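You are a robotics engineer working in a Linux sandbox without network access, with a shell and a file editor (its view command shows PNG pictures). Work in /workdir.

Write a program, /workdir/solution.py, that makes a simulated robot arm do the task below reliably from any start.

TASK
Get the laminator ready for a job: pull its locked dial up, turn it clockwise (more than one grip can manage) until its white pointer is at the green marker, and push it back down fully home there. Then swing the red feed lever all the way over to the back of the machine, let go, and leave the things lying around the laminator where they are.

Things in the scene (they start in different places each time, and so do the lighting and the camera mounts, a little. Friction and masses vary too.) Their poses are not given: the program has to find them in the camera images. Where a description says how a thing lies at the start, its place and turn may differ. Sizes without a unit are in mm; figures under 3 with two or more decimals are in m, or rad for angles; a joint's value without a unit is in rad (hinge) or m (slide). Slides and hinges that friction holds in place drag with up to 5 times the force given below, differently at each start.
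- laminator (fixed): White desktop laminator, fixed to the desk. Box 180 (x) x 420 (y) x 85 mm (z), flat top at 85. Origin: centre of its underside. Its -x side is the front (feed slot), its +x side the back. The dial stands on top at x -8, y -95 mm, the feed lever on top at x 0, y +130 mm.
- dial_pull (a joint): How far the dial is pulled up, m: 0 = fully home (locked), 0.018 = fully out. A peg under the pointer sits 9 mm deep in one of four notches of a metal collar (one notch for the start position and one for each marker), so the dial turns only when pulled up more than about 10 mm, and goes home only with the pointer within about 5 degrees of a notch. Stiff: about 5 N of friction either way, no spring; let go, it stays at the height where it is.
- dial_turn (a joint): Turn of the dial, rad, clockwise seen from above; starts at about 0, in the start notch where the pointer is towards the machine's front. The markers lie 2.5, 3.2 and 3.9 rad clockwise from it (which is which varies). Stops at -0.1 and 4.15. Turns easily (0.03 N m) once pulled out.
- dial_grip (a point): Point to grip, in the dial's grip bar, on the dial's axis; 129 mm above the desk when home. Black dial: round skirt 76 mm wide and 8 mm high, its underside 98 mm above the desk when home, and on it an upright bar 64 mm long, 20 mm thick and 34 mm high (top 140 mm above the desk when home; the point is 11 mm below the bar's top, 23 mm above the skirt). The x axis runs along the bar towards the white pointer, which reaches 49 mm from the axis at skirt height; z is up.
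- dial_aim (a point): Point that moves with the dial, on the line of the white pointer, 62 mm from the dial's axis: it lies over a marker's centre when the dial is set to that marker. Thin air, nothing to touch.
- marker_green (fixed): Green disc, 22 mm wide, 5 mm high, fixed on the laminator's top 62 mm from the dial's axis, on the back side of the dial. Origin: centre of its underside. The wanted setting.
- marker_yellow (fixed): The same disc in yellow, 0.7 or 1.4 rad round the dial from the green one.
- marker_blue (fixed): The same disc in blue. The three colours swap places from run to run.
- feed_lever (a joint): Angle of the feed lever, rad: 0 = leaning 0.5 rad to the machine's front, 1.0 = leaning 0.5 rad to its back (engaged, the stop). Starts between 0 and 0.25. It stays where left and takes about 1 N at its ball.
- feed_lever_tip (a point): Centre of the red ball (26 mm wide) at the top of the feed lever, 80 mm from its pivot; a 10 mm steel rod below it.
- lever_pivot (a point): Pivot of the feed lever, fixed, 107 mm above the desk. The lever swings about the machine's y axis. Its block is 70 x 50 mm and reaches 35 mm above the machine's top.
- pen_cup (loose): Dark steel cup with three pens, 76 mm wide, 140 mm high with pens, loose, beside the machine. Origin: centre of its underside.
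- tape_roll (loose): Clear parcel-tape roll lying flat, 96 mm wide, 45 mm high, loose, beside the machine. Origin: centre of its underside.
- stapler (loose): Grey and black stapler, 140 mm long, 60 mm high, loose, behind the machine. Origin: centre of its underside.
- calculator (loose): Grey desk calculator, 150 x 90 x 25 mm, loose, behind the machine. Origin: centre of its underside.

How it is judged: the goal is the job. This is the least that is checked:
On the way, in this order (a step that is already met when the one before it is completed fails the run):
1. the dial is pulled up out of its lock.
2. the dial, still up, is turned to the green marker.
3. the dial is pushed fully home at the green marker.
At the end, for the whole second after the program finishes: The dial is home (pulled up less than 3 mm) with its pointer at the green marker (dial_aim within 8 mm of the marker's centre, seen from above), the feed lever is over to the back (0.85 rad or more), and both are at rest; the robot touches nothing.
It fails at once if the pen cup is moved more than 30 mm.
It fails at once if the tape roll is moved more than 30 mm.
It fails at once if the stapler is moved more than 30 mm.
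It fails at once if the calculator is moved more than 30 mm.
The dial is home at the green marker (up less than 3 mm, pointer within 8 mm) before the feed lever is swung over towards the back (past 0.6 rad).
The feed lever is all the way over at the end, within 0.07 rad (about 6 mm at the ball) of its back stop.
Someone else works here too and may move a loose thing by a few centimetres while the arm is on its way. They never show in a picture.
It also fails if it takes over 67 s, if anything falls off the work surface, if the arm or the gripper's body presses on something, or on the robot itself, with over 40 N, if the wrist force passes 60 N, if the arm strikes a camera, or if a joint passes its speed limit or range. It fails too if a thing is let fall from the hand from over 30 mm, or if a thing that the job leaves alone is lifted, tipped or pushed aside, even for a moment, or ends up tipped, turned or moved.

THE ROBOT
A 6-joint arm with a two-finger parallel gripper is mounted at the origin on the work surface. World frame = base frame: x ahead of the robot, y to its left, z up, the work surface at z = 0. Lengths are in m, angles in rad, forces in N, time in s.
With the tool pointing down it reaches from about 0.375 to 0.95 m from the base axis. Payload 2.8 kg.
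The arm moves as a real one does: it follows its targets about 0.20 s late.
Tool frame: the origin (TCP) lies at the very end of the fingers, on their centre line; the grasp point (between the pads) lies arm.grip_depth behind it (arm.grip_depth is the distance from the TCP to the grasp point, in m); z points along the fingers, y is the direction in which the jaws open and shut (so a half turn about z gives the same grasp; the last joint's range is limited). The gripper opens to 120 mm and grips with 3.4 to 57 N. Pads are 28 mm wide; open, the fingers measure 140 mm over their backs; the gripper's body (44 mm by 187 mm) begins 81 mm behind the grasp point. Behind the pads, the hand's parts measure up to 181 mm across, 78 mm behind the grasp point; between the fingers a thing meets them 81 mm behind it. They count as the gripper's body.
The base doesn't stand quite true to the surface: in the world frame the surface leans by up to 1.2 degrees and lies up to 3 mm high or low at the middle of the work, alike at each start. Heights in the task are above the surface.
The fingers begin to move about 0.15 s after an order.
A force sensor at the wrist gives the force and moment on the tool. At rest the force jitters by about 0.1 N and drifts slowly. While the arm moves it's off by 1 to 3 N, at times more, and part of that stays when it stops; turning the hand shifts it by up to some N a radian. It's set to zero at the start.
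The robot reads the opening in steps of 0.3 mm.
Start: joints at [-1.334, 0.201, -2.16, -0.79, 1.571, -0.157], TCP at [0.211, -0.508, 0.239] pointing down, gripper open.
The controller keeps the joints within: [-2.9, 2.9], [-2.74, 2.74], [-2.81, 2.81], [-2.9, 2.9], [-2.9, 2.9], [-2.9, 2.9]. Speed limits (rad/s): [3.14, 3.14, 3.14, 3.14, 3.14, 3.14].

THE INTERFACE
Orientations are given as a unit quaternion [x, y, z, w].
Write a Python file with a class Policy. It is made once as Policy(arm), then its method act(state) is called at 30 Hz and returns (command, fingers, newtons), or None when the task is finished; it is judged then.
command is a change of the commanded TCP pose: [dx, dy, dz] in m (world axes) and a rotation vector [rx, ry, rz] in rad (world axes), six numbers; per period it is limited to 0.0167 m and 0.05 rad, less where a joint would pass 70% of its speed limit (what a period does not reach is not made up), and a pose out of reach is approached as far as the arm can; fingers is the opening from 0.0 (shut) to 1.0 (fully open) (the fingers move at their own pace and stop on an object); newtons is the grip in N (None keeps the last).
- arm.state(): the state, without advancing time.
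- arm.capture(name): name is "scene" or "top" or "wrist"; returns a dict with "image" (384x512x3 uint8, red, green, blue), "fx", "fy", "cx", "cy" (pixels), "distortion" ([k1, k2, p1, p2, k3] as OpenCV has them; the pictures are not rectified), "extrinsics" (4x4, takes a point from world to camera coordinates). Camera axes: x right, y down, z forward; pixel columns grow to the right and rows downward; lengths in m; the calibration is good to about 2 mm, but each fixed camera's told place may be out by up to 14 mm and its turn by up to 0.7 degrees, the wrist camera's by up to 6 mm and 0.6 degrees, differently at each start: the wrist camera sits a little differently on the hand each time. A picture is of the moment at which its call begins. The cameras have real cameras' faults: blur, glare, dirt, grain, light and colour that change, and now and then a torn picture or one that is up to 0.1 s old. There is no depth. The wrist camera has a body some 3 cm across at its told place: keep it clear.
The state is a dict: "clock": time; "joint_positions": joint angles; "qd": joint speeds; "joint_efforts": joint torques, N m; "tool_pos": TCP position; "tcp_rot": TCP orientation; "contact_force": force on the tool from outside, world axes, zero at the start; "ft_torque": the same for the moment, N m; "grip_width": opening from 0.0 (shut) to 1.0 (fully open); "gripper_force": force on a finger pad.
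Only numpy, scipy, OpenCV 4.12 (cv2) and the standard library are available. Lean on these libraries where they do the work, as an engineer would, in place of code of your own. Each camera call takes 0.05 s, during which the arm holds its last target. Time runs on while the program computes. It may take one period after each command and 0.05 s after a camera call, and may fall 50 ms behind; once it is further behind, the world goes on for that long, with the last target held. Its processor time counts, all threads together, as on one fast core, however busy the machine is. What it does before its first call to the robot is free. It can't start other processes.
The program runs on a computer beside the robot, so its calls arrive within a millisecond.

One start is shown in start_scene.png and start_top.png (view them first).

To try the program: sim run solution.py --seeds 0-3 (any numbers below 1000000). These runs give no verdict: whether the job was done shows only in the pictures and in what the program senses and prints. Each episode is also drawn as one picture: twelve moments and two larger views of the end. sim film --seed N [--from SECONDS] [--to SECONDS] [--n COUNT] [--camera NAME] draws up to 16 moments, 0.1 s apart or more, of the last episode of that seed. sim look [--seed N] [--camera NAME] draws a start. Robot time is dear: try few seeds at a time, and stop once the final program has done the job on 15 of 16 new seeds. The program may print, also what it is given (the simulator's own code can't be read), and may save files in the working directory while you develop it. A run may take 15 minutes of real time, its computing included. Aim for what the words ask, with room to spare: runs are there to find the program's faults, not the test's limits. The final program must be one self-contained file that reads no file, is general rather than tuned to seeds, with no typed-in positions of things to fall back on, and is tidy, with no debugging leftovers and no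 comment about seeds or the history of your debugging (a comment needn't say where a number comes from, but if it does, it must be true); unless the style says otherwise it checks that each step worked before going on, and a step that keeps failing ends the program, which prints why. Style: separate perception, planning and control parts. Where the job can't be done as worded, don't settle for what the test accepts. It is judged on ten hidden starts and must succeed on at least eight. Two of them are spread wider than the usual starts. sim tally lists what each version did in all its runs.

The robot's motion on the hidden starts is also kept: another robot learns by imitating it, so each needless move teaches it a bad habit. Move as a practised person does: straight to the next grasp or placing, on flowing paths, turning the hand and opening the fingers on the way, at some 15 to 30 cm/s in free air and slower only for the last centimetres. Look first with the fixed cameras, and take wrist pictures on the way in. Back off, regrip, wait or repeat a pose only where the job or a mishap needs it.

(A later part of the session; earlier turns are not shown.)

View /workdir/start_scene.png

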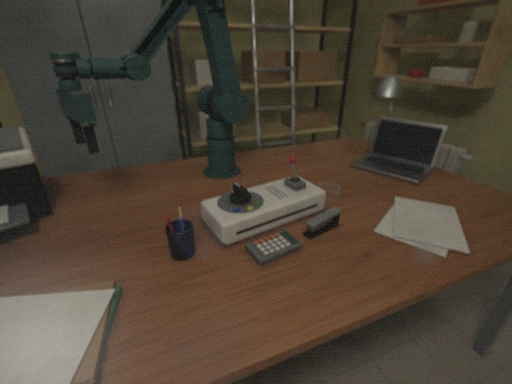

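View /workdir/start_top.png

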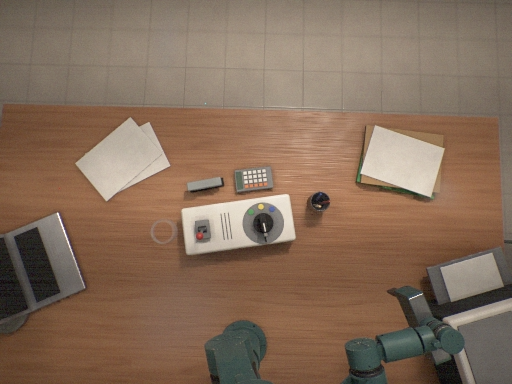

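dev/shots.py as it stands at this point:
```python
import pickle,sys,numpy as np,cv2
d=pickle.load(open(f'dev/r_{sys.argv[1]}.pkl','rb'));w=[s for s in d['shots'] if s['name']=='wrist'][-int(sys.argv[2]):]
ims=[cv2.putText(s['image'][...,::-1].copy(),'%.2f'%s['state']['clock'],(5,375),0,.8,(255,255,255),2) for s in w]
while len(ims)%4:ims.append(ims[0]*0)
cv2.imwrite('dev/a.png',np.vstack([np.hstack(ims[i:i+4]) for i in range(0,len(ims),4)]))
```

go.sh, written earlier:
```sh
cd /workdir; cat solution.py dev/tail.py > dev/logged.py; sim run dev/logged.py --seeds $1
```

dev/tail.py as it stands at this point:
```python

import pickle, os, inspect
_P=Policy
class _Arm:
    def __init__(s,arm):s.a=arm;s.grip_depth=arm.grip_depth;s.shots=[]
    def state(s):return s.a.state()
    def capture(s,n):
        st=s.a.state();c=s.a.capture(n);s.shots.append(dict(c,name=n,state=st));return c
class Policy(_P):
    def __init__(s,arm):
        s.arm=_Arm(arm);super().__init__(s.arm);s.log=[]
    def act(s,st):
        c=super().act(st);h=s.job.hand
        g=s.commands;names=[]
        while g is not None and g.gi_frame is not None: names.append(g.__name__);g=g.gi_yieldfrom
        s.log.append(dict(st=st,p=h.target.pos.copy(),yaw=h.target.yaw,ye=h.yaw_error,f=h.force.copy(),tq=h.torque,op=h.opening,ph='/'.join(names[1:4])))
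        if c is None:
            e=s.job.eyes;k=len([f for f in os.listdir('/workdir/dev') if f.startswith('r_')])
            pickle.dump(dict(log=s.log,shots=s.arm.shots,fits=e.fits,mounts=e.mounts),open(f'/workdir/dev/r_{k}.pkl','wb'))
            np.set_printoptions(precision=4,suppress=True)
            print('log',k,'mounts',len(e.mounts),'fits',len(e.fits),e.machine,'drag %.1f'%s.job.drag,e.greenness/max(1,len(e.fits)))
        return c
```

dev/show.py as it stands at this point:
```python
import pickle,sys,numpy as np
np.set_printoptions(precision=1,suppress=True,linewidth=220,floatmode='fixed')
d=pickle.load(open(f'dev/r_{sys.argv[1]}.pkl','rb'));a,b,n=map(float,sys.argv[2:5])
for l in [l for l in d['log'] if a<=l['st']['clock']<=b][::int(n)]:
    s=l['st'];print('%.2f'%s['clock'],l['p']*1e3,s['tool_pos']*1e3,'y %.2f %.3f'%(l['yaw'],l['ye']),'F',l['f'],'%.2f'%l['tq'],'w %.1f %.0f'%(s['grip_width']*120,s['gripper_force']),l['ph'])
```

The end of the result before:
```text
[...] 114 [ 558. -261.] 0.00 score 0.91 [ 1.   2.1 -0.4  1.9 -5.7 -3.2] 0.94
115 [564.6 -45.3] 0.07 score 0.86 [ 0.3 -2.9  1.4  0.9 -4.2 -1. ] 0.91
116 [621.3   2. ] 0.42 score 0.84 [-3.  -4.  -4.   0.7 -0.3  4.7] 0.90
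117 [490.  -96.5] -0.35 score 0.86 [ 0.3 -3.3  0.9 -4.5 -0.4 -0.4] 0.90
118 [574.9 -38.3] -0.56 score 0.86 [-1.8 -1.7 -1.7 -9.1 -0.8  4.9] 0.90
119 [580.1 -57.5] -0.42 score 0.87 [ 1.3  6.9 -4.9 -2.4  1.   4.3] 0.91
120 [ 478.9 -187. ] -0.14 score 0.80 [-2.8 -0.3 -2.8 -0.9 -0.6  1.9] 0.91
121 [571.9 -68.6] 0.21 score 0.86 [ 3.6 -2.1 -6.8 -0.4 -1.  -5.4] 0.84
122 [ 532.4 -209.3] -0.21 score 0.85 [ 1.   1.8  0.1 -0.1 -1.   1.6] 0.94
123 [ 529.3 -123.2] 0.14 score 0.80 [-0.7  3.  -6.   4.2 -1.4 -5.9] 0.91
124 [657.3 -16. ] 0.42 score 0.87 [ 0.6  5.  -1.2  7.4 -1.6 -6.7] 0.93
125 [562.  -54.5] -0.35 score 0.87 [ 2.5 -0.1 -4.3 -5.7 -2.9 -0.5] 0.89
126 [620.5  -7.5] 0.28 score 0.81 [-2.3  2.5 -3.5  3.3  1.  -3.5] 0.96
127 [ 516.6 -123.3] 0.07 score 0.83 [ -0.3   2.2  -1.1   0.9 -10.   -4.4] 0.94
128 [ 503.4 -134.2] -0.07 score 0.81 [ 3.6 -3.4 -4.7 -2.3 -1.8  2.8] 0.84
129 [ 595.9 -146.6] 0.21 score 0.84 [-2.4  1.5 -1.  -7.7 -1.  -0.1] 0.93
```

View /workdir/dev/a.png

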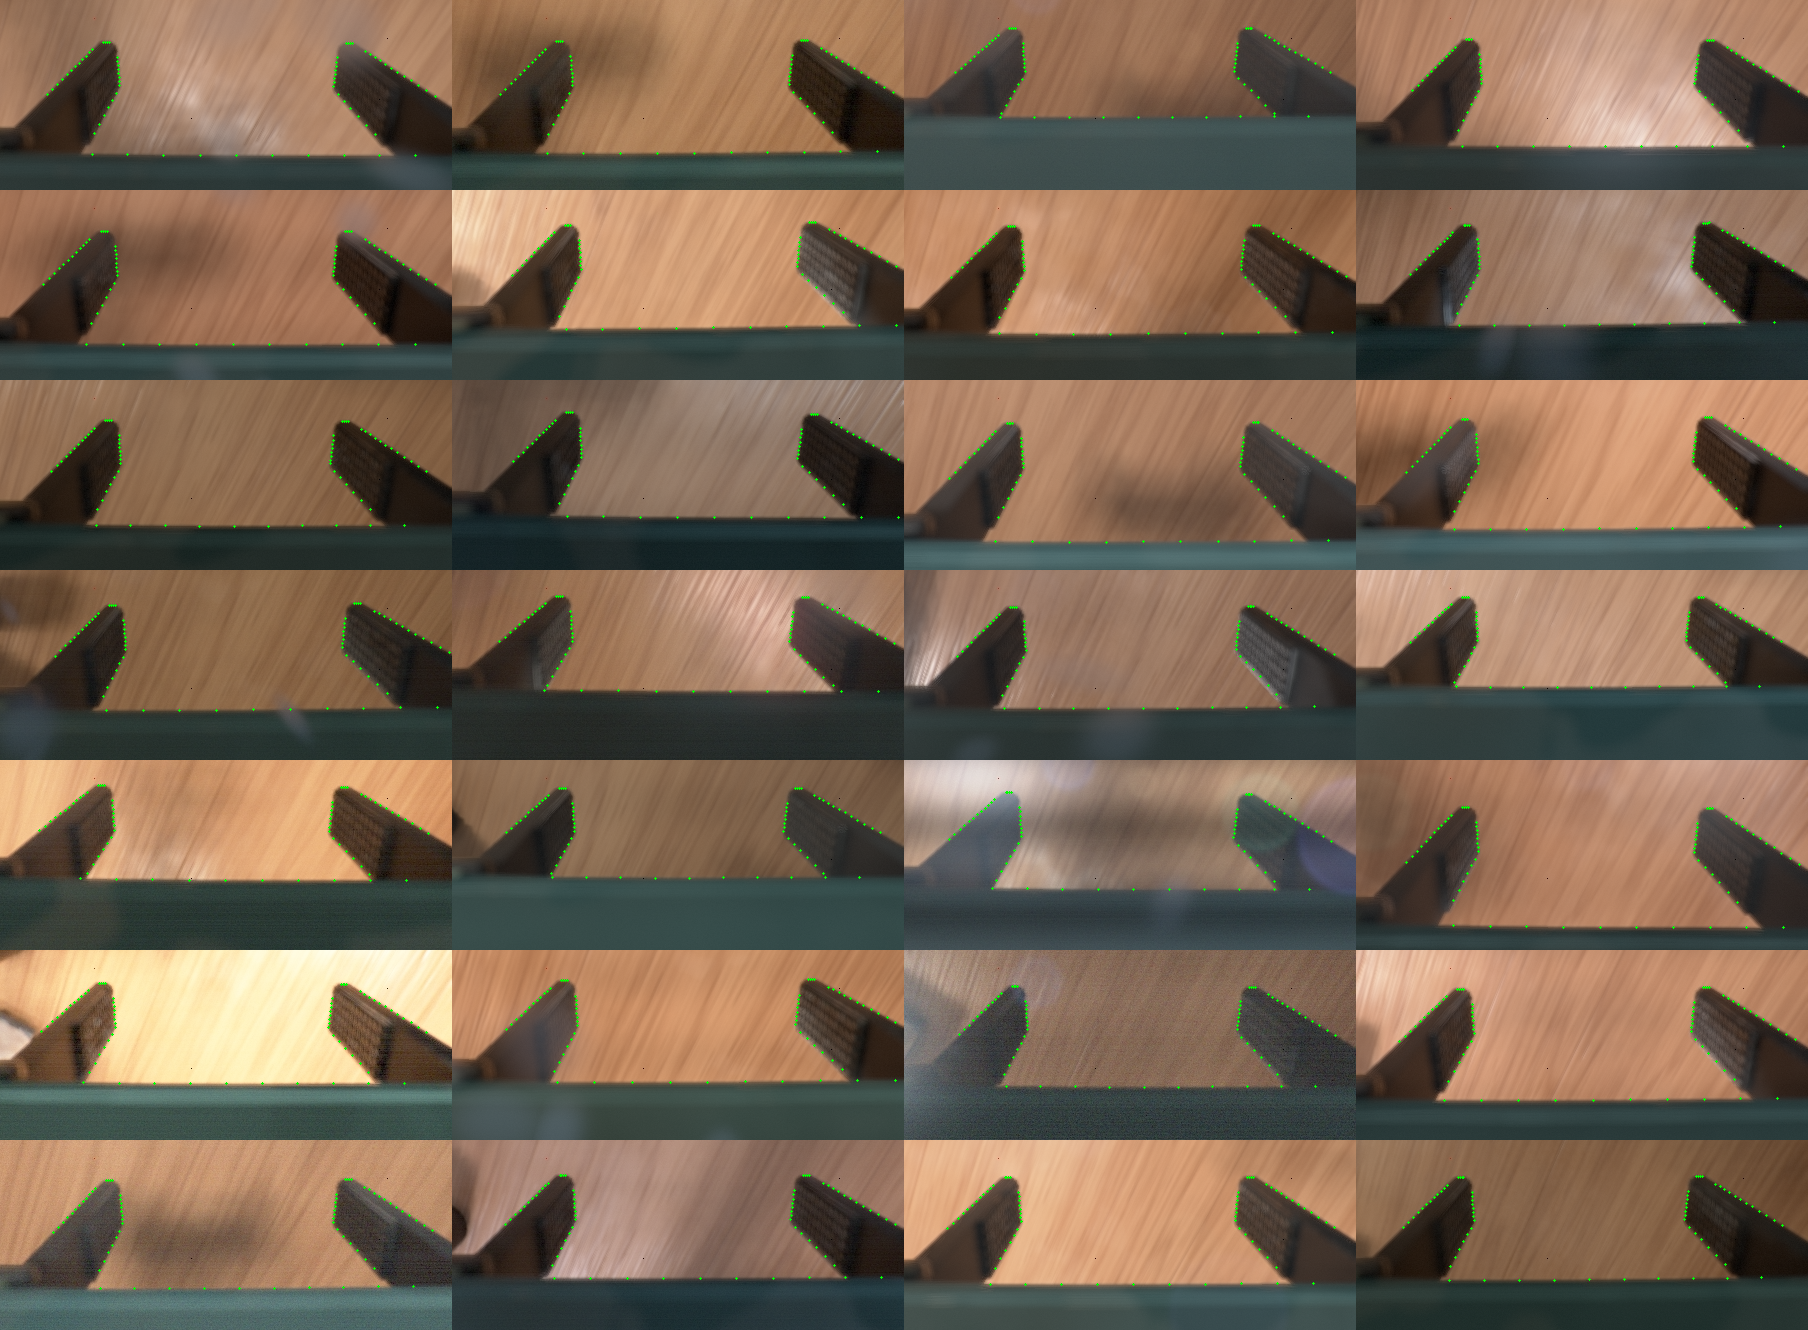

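```bash
cd /workdir; bash dev/go.sh 118,120,122,124 | grep -v drawn
```

```text
seed 118: ran (19.68 s)
  peaks (forces smoothed over 0.04 s; joint_speed as a share of its limit): {'wrist_N': 28.01, 'joint_speed': 0.47}
  printed:
    dial home, -0.1 mm from its first height
    pointer seen at 2.48 rad, green marker at 2.5 rad
    lever over: stop felt, seen at 0.97 rad
    log 8 mounts 3 fits 6 Pose(pos=array([ 0.5504, -0.0063,  0.0778]), yaw=np.float64(-0.5895862681153159)) drag 13.0 [ 0.1756 -0.332  -0.1546]
seed 120: ran (15.9 s)
  peaks (forces smoothed over 0.04 s; joint_speed as a share of its limit): {'wrist_N': 29.11, 'joint_speed': 0.45}
  printed:
    dial home, -0.2 mm from its first height
    pointer seen at 2.47 rad, green marker at 2.5 rad
    lever over: stop felt, seen at 0.94 rad
    log 6 mounts 3 fits 2 Pose(pos=array([ 0.4738, -0.1831,  0.0779]), yaw=np.float64(-0.14811223212942148)) drag 13.1 [ 0.3063 -0.0159 -0.2316]
seed 122: ran (16.2 s)
  peaks (forces smoothed over 0.04 s; joint_speed as a share of its limit): {'wrist_N': 27.93, 'joint_speed': 0.45}
  printed:
    dial home, -0.2 mm from its first height
    pointer seen at 2.47 rad, green marker at 2.5 rad
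    lever over: stop felt, seen at 0.97 rad
    log 7 mounts 3 fits 6 Pose(pos=array([ 0.5054, -0.1932,  0.0793]), yaw=np.float64(-0.2229774959340611)) drag 13.2 [ 0.1654 -0.0882 -0.3539]
seed 124: stopped at 12.55 s: the force at the wrist passed 60 N (12.55 s)
  peaks (forces smoothed over 0.04 s; joint_speed as a share of its limit): {'wrist_N': 61.63, 'joint_speed': 0.45}
4 run
```

```bash
cd /workdir; python3 - <<'E'
s=open('dev/tail.py').read()
s=s.replace("        if c is None:","        if np.linalg.norm(st['contact_force'])>42: pickle.dump(dict(log=s.log),open('/workdir/dev/hi.pkl','wb'))\n        if c is None:")
open('dev/tail.py','w').write(s)
E
sim film --seed 124 --from 10.9 --to 12.55 --n 8 --camera wrist; bash dev/go.sh 124|grep -v drawn; sed "s#dev/r_{sys.argv\[1\]}.pkl#dev/hi.pkl#" dev/show.py > dev/showhi.py; python3 dev/showhi.py 0 3.5 11 4;python3 dev/showhi.py 0 11 13 2; python3 dev/shots.py 6 16
```

View /workdir/dev/a.png

```text
picture: /workdir/pics/part_0_124.png
seed 124: stopped at 12.55 s: the force at the wrist passed 60 N (12.55 s)
  peaks (forces smoothed over 0.04 s; joint_speed as a share of its limit): {'wrist_N': 61.63, 'joint_speed': 0.45}
1 run
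3.52 [647.9  15.7 127.3] [648.8  15.1 160.2] y -2.67 -0.003 F [-1.0  0.3 -0.6] 0.02 w 66.0 0 reach_dial/fly
3.70 [647.9  15.5 112.4] [649.2  14.9 135.8] y -2.67 -0.004 F [-0.3 -0.6 -1.2] 0.03 w 66.0 0 reach_dial/fly
3.83 [647.9  15.3 110.3] [648.9  15.1 122.1] y -2.67 -0.004 F [-0.9 -0.7 -0.3] 0.01 w 66.0 0 reach_dial/fly
3.97 [647.9  15.3 110.3] [647.9  15.2 113.2] y -2.67 -0.002 F [-1.1  0.0 -0.1] 0.02 w 66.0 0 grip_dial/grip/follow
4.10 [647.9  15.3 110.3] [648.5  15.1 111.7] y -2.67 -0.001 F [-0.5  0.1  0.1] -0.02 w 65.2 0 grip_dial/grip/follow
4.23 [647.9  15.3 110.3] [648.4  15.1 111.1] y -2.67 -0.001 F [-0.3  0.4  0.2] -0.01 w 46.5 0 grip_dial/grip/follow
4.37 [647.9  15.3 110.5] [648.5  14.6 110.9] y -2.67 -0.001 F [-0.8 -1.0  2.0] 0.04 w 19.8 48 pull_dial/slide/follow
4.50 [647.9  15.3 113.0] [648.4  14.6 110.9] y -2.67 -0.001 F [ 0.5 -1.5 -0.2] 0.04 w 19.8 48 pull_dial/slide/follow
4.63 [647.9  15.3 116.3] [648.5  14.6 110.9] y -2.67 -0.001 F [ 0.4 -1.5  0.4] 0.02 w 19.8 48 pull_dial/slide/follow
4.77 [648.2  15.2 119.7] [648.3  14.7 111.0] y -2.67 -0.000 F [ 11.4  -3.5 -12.3] 0.06 w 19.8 48 pull_dial/slide/follow
4.90 [649.1  15.1 123.0] [648.2  14.7 113.7] y -2.67 -0.001 F [ 13.7  -3.4 -13.2] 0.06 w 19.8 48 pull_dial/slide/follow
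5.03 [650.2  15.0 126.3] [648.1  14.7 116.7] y -2.67 -0.001 F [ 16.1  -3.3 -12.9] 0.07 w 19.8 48 pull_dial/slide/follow
5.17 [651.4  14.9 129.7] [648.1  14.7 119.4] y -2.67 -0.001 F [ 17.3  -3.7 -13.2] 0.08 w 19.8 48 pull_dial/slide/follow
5.30 [652.5  14.8 132.5] [648.2  14.7 121.8] y -2.67 -0.000 F [ 14.6  -3.1 -13.1] 0.05 w 19.8 48 pull_dial/slide/follow
5.43 [653.4  14.7 134.3] [648.2  14.7 124.0] y -2.67 -0.000 F [ 11.9  -2.6 -13.0] 0.07 w 19.8 48 pull_dial/slide/follow
5.57 [654.1  14.6 135.5] [648.3  14.8 125.5] y -2.67 -0.000 F [ 10.3  -2.7 -13.2] 0.05 w 19.8 48 pull_dial/slide/follow
5.70 [654.7  14.6 136.3] [648.3  14.8 126.5] y -2.67 -0.000 F [  8.7  -2.7 -13.0] 0.06 w 19.8 48 turn_dial/twist/follow
5.83 [653.1  14.5 133.5] [648.4  14.8 127.1] y -2.69 0.026 F [  7.1  -2.5 -12.7] 0.06 w 19.8 48 turn_dial/twist/follow
5.97 [650.0  14.5 128.7] [648.4  14.8 127.1] y -2.78 0.100 F [  6.8  -2.6 -12.5] 0.10 w 19.8 48 turn_dial/twist/follow
6.10 [649.8  14.4 127.9] [648.4  14.7 127.1] y -2.86 0.135 F [  6.5  -2.6 -12.8] 0.12 w 19.8 48 turn_dial/twist/follow
6.23 [650.2  14.4 127.9] [648.3  14.7 127.3] y -2.89 0.088 F [  8.1  -2.6 -13.9] 0.10 w 19.8 48 turn_dial/twist/follow
6.37 [650.5  14.3 127.9] [648.4  14.7 127.3] y -2.89 0.033 F [ 4.9 -2.6 -9.1] 0.08 w 19.8 48 turn_dial/regrip_dial/release
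6.50 [650.5  14.3 127.9] [648.4  14.8 127.3] y -2.89 0.012 F [-0.7 -2.9 -1.4] 0.01 w 20.8 0 turn_dial/regrip_dial/release
6.63 [650.5  14.3 127.9] [649.3  15.0 128.3] y -2.88 -0.008 F [-0.5 -0.9  0.4] 0.01 w 50.8 0 turn_dial/regrip_dial/shift
6.77 [650.4  14.4 127.9] [649.3  15.2 127.7] y -2.80 -0.087 F [-0.7 -0.5  0.5] -0.01 w 85.5 0 turn_dial/regrip_dial/shift
6.90 [650.3  14.4 127.9] [649.4  15.4 127.4] y -2.64 -0.199 F [-0.7  0.2  0.6] -0.00 w 91.6 0 turn_dial/regrip_dial/shift
7.03 [650.2  14.4 127.9] [649.4  15.4 127.4] y -2.45 -0.279 F [0.1 0.2 0.5] -0.02 w 91.9 0 turn_dial/regrip_dial/shift
7.17 [650.1  14.4 127.9] [649.4  15.5 127.4] y -2.26 -0.308 F [-0.7  0.2  0.2] -0.01 w 91.9 0 turn_dial/regrip_dial/shift
7.30 [650.0  14.4 127.9] [649.5  15.5 127.4] y -2.07 -0.315 F [-1.0  0.3 -0.6] -0.01 w 91.9 0 turn_dial/regrip_dial/shift
7.43 [649.8  14.4 127.9] [649.5  15.4 127.5] y -1.88 -0.317 F [-1.0  0.4  0.3] -0.01 w 91.9 0 turn_dial/regrip_dial/shift
7.57 [649.7  14.4 127.9] [649.6  15.4 127.5] y -1.69 -0.318 F [-0.6  0.5  0.6] -0.03 w 91.9 0 turn_dial/regrip_dial/shift
7.70 [649.6  14.5 127.9] [649.6  15.4 127.6] y -1.50 -0.318 F [-0.3  0.1  0.4] -0.04 w 91.9 0 turn_dial/regrip_dial/shift
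7.83 [649.5  14.5 127.9] [649.7  15.4 127.6] y -1.32 -0.318 F [ 0.9  0.5 -0.5] -0.02 w 91.9 0 turn_dial/regrip_dial/shift
7.97 [649.4  14.5 127.9] [649.7  15.4 127.7] y -1.13 -0.318 F [-0.2  0.1  0.3] -0.04 w 91.9 0 turn_dial/regrip_dial/shift
8.10 [649.2  14.5 127.9] [649.8  15.4 127.7] y -0.94 -0.318 F [0.0 1.4 0.2] -0.03 w 91.9 0 turn_dial/regrip_dial/shift
8.23 [649.1  14.5 127.9] [649.8  15.4 127.7] y -0.75 -0.318 F [0.8 0.7 0.1] -0.05 w 91.9 0 turn_dial/regrip_dial/shift
8.37 [649.0  14.5 127.9] [649.9  15.4 127.8] y -0.56 -0.318 F [-0.0  1.2  0.1] -0.04 w 91.9 0 turn_dial/regrip_dial/shift
8.50 [648.9  14.6 127.9] [649.9  15.4 127.8] y -0.37 -0.318 F [-0.2  1.9 -0.5] -0.05 w 91.9 0 turn_dial/regrip_dial/shift
8.63 [648.8  14.6 127.9] [649.8  15.4 127.8] y -0.18 -0.318 F [0.5 1.5 0.7] -0.03 w 91.9 0 turn_dial/regrip_dial/shift
8.77 [648.6  14.6 127.9] [649.3  15.4 127.4] y 0.01 -0.317 F [-0.5  0.5 -0.6] -0.03 w 91.9 0 turn_dial/regrip_dial/shift
8.90 [648.5  14.6 127.9] [649.1  15.4 127.2] y 0.16 -0.284 F [-0.5  0.9  0.0] -0.02 w 91.9 0 turn_dial/regrip_dial/shift
9.03 [648.5  14.6 127.9] [648.9  15.5 127.1] y 0.24 -0.187 F [-0.3  1.2 -0.3] -0.02 w 91.9 0 turn_dial/regrip_dial/shift
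9.17 [648.5  14.6 127.9] [648.8  15.5 127.0] y 0.25 -0.079 F [-0.3  1.1  0.6] -0.03 w 91.9 0 turn_dial/regrip_dial/shift
9.30 [648.5  14.6 127.9] [648.7  15.5 126.9] y 0.25 -0.023 F [-0.2 -0.1 -0.1] 0.02 w 91.9 0 turn_dial/regrip_dial/grip_dial
9.43 [648.5  14.6 127.9] [648.6  15.5 126.9] y 0.25 -0.005 F [-0.3  0.1 -0.1] -0.01 w 88.6 0 turn_dial/regrip_dial/grip_dial
9.57 [648.5  14.6 127.9] [648.3  15.5 126.6] y 0.25 -0.001 F [-0.4 -0.1 -0.2] -0.00 w 59.4 0 turn_dial/regrip_dial/grip_dial
9.70 [648.5  14.6 127.9] [648.2  15.5 126.6] y 0.25 0.001 F [ 0.6  2.2 -0.3] 0.05 w 22.1 2 turn_dial/regrip_dial/grip_dial
9.83 [648.5  14.6 127.9] [648.2  14.5 126.6] y 0.24 0.014 F [ 1.8 -2.7 -1.7] 0.04 w 19.8 48 turn_dial/twist/follow
9.97 [648.5  14.5 127.9] [648.2  14.5 126.6] y 0.16 0.090 F [ 1.1 -2.6 -1.5] 0.09 w 19.8 48 turn_dial/twist/follow
10.10 [648.5  14.4 127.9] [648.2  14.5 126.6] y 0.00 0.202 F [ 1.5 -3.2 -1.2] 0.09 w 19.8 48 turn_dial/twist/follow
10.23 [648.5  14.3 127.9] [648.3  14.5 126.6] y -0.19 0.282 F [ 1.2 -3.6 -1.8] 0.07 w 19.8 48 turn_dial/twist/follow
10.37 [648.5  14.2 127.9] [648.3  14.5 126.6] y -0.38 0.311 F [ 1.9 -3.0 -2.2] 0.07 w 19.8 48 turn_dial/twist/follow
10.50 [648.5  14.0 127.9] [648.3  14.4 126.6] y -0.56 0.319 F [ 1.7 -4.1 -2.5] 0.06 w 19.8 48 turn_dial/twist/follow
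10.63 [648.5  13.9 127.9] [648.3  14.3 126.6] y -0.75 0.321 F [ 2.0 -3.4 -2.6] 0.09 w 19.8 48 turn_dial/twist/follow
10.77 [648.5  13.7 127.9] [648.3  14.3 126.6] y -0.94 0.322 F [ 1.6 -4.2 -1.9] 0.06 w 19.8 48 turn_dial/twist/follow
10.90 [648.5  13.5 127.9] [648.2  14.2 126.6] y -1.13 0.322 F [ 2.2 -4.5 -1.4] 0.07 w 19.8 48 turn_dial/twist/follow
11.00 [648.5  13.4 127.9] [648.2  14.2 126.6] y -1.27 0.322 F [ 1.6 -4.4 -1.7] 0.09 w 19.8 48 turn_dial/twist/follow
11.07 [648.5  13.3 127.9] [648.2  14.1 126.6] y -1.37 0.322 F [ 1.5 -5.1 -1.5] 0.08 w 19.8 48 turn_dial/twist/follow
11.13 [648.5  13.2 127.9] [648.2  14.1 126.6] y -1.46 0.322 F [ 0.8 -4.5 -1.5] 0.08 w 19.8 48 turn_dial/twist/follow
11.20 [648.5  13.1 127.9] [648.2  14.1 126.6] y -1.56 0.323 F [ 1.2 -5.6 -1.0] 0.07 w 19.8 48 turn_dial/twist/follow
11.27 [648.5  12.9 127.9] [648.1  14.1 126.6] y -1.65 0.323 F [-0.5 -5.6 -1.0] 0.09 w 19.8 48 turn_dial/twist/follow
11.33 [648.5  12.9 127.9] [648.1  14.0 126.6] y -1.75 0.322 F [-1.4 -3.6  0.6] 0.08 w 19.8 48 turn_dial/twist/follow
11.40 [648.5  12.8 127.9] [648.1  14.0 126.6] y -1.84 0.323 F [-1.9 -3.8  0.7] 0.06 w 19.8 48 turn_dial/twist/follow
11.47 [648.5  12.7 127.9] [648.1  14.0 126.6] y -1.94 0.323 F [-2.4 -3.3  0.9] 0.07 w 19.8 48 turn_dial/twist/follow
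11.53 [648.5  12.7 127.9] [648.0  14.0 126.6] y -2.03 0.323 F [-2.7 -3.9  1.5] 0.08 w 19.8 48 turn_dial/twist/follow
11.60 [648.5  12.6 127.9] [648.0  14.0 126.6] y -2.13 0.323 F [-1.3 -3.5  1.3] 0.08 w 19.8 48 turn_dial/twist/follow
11.67 [648.5  12.5 127.9] [647.9  14.0 126.6] y -2.22 0.323 F [ 0.7 -3.2 -1.5] 0.07 w 19.8 48 turn_dial/twist/follow
11.73 [648.5  12.5 127.9] [647.9  14.0 126.6] y -2.32 0.323 F [ 0.6 -3.2 -1.5] 0.08 w 19.8 48 turn_dial/twist/follow
11.80 [648.5  12.4 127.9] [647.8  14.0 126.6] y -2.41 0.323 F [ 0.2 -3.2 -1.9] 0.09 w 19.8 48 turn_dial/twist/follow
11.87 [648.5  12.4 127.9] [647.8  14.0 126.6] y -2.51 0.323 F [-0.0 -4.1 -0.9] 0.08 w 19.8 48 turn_dial/twist/follow
11.93 [648.5  12.3 127.9] [647.8  14.0 126.6] y -2.60 0.323 F [-0.9 -4.4 -1.0] 0.10 w 19.8 48 turn_dial/twist/follow
12.00 [648.5  12.2 127.9] [647.8  14.0 126.6] y -2.69 0.323 F [-1.5 -3.9 -0.5] 0.12 w 19.8 48 turn_dial/twist/follow
12.07 [648.5  12.2 127.9] [647.7  14.0 126.6] y -2.79 0.323 F [-0.6 -3.2  0.5] 0.10 w 19.8 48 turn_dial/twist/follow
12.13 [648.5  12.1 127.9] [647.7  14.1 126.6] y -2.88 0.323 F [-1.3 -2.4 -0.4] 0.11 w 19.8 48 turn_dial/twist/follow
12.20 [648.5  12.1 127.9] [647.7  14.1 126.6] y -2.98 0.323 F [-1.5 -3.1  0.4] 0.13 w 19.8 48 turn_dial/twist/follow
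12.27 [648.5  12.0 127.9] [647.7  14.1 126.6] y -3.07 0.323 F [-2.1 -3.1  0.8] 0.10 w 19.8 48 turn_dial/twist/follow
12.33 [648.5  12.0 127.9] [647.6  14.1 126.6] y -3.17 0.324 F [-2.1 -2.1  0.3] 0.10 w 19.8 48 turn_dial/twist/follow
12.40 [648.5  12.1 127.9] [647.5  13.8 126.6] y -3.25 0.334 F [ 2.4  6.4 -2.6] 0.12 w 19.8 48 turn_dial/twist/follow
12.47 [648.9  13.0 127.9] [647.3  12.9 126.7] y -3.33 0.344 F [ 15.2  30.2 -12.4] -0.02 w 19.8 48 turn_dial/twist/follow
12.53 [649.7  15.0 127.9] [646.9  11.7 127.9] y -3.38 0.346 F [ 23.7  62.6 -14.5] -0.21 w 20.1 48 turn_dial/twist/follow
```

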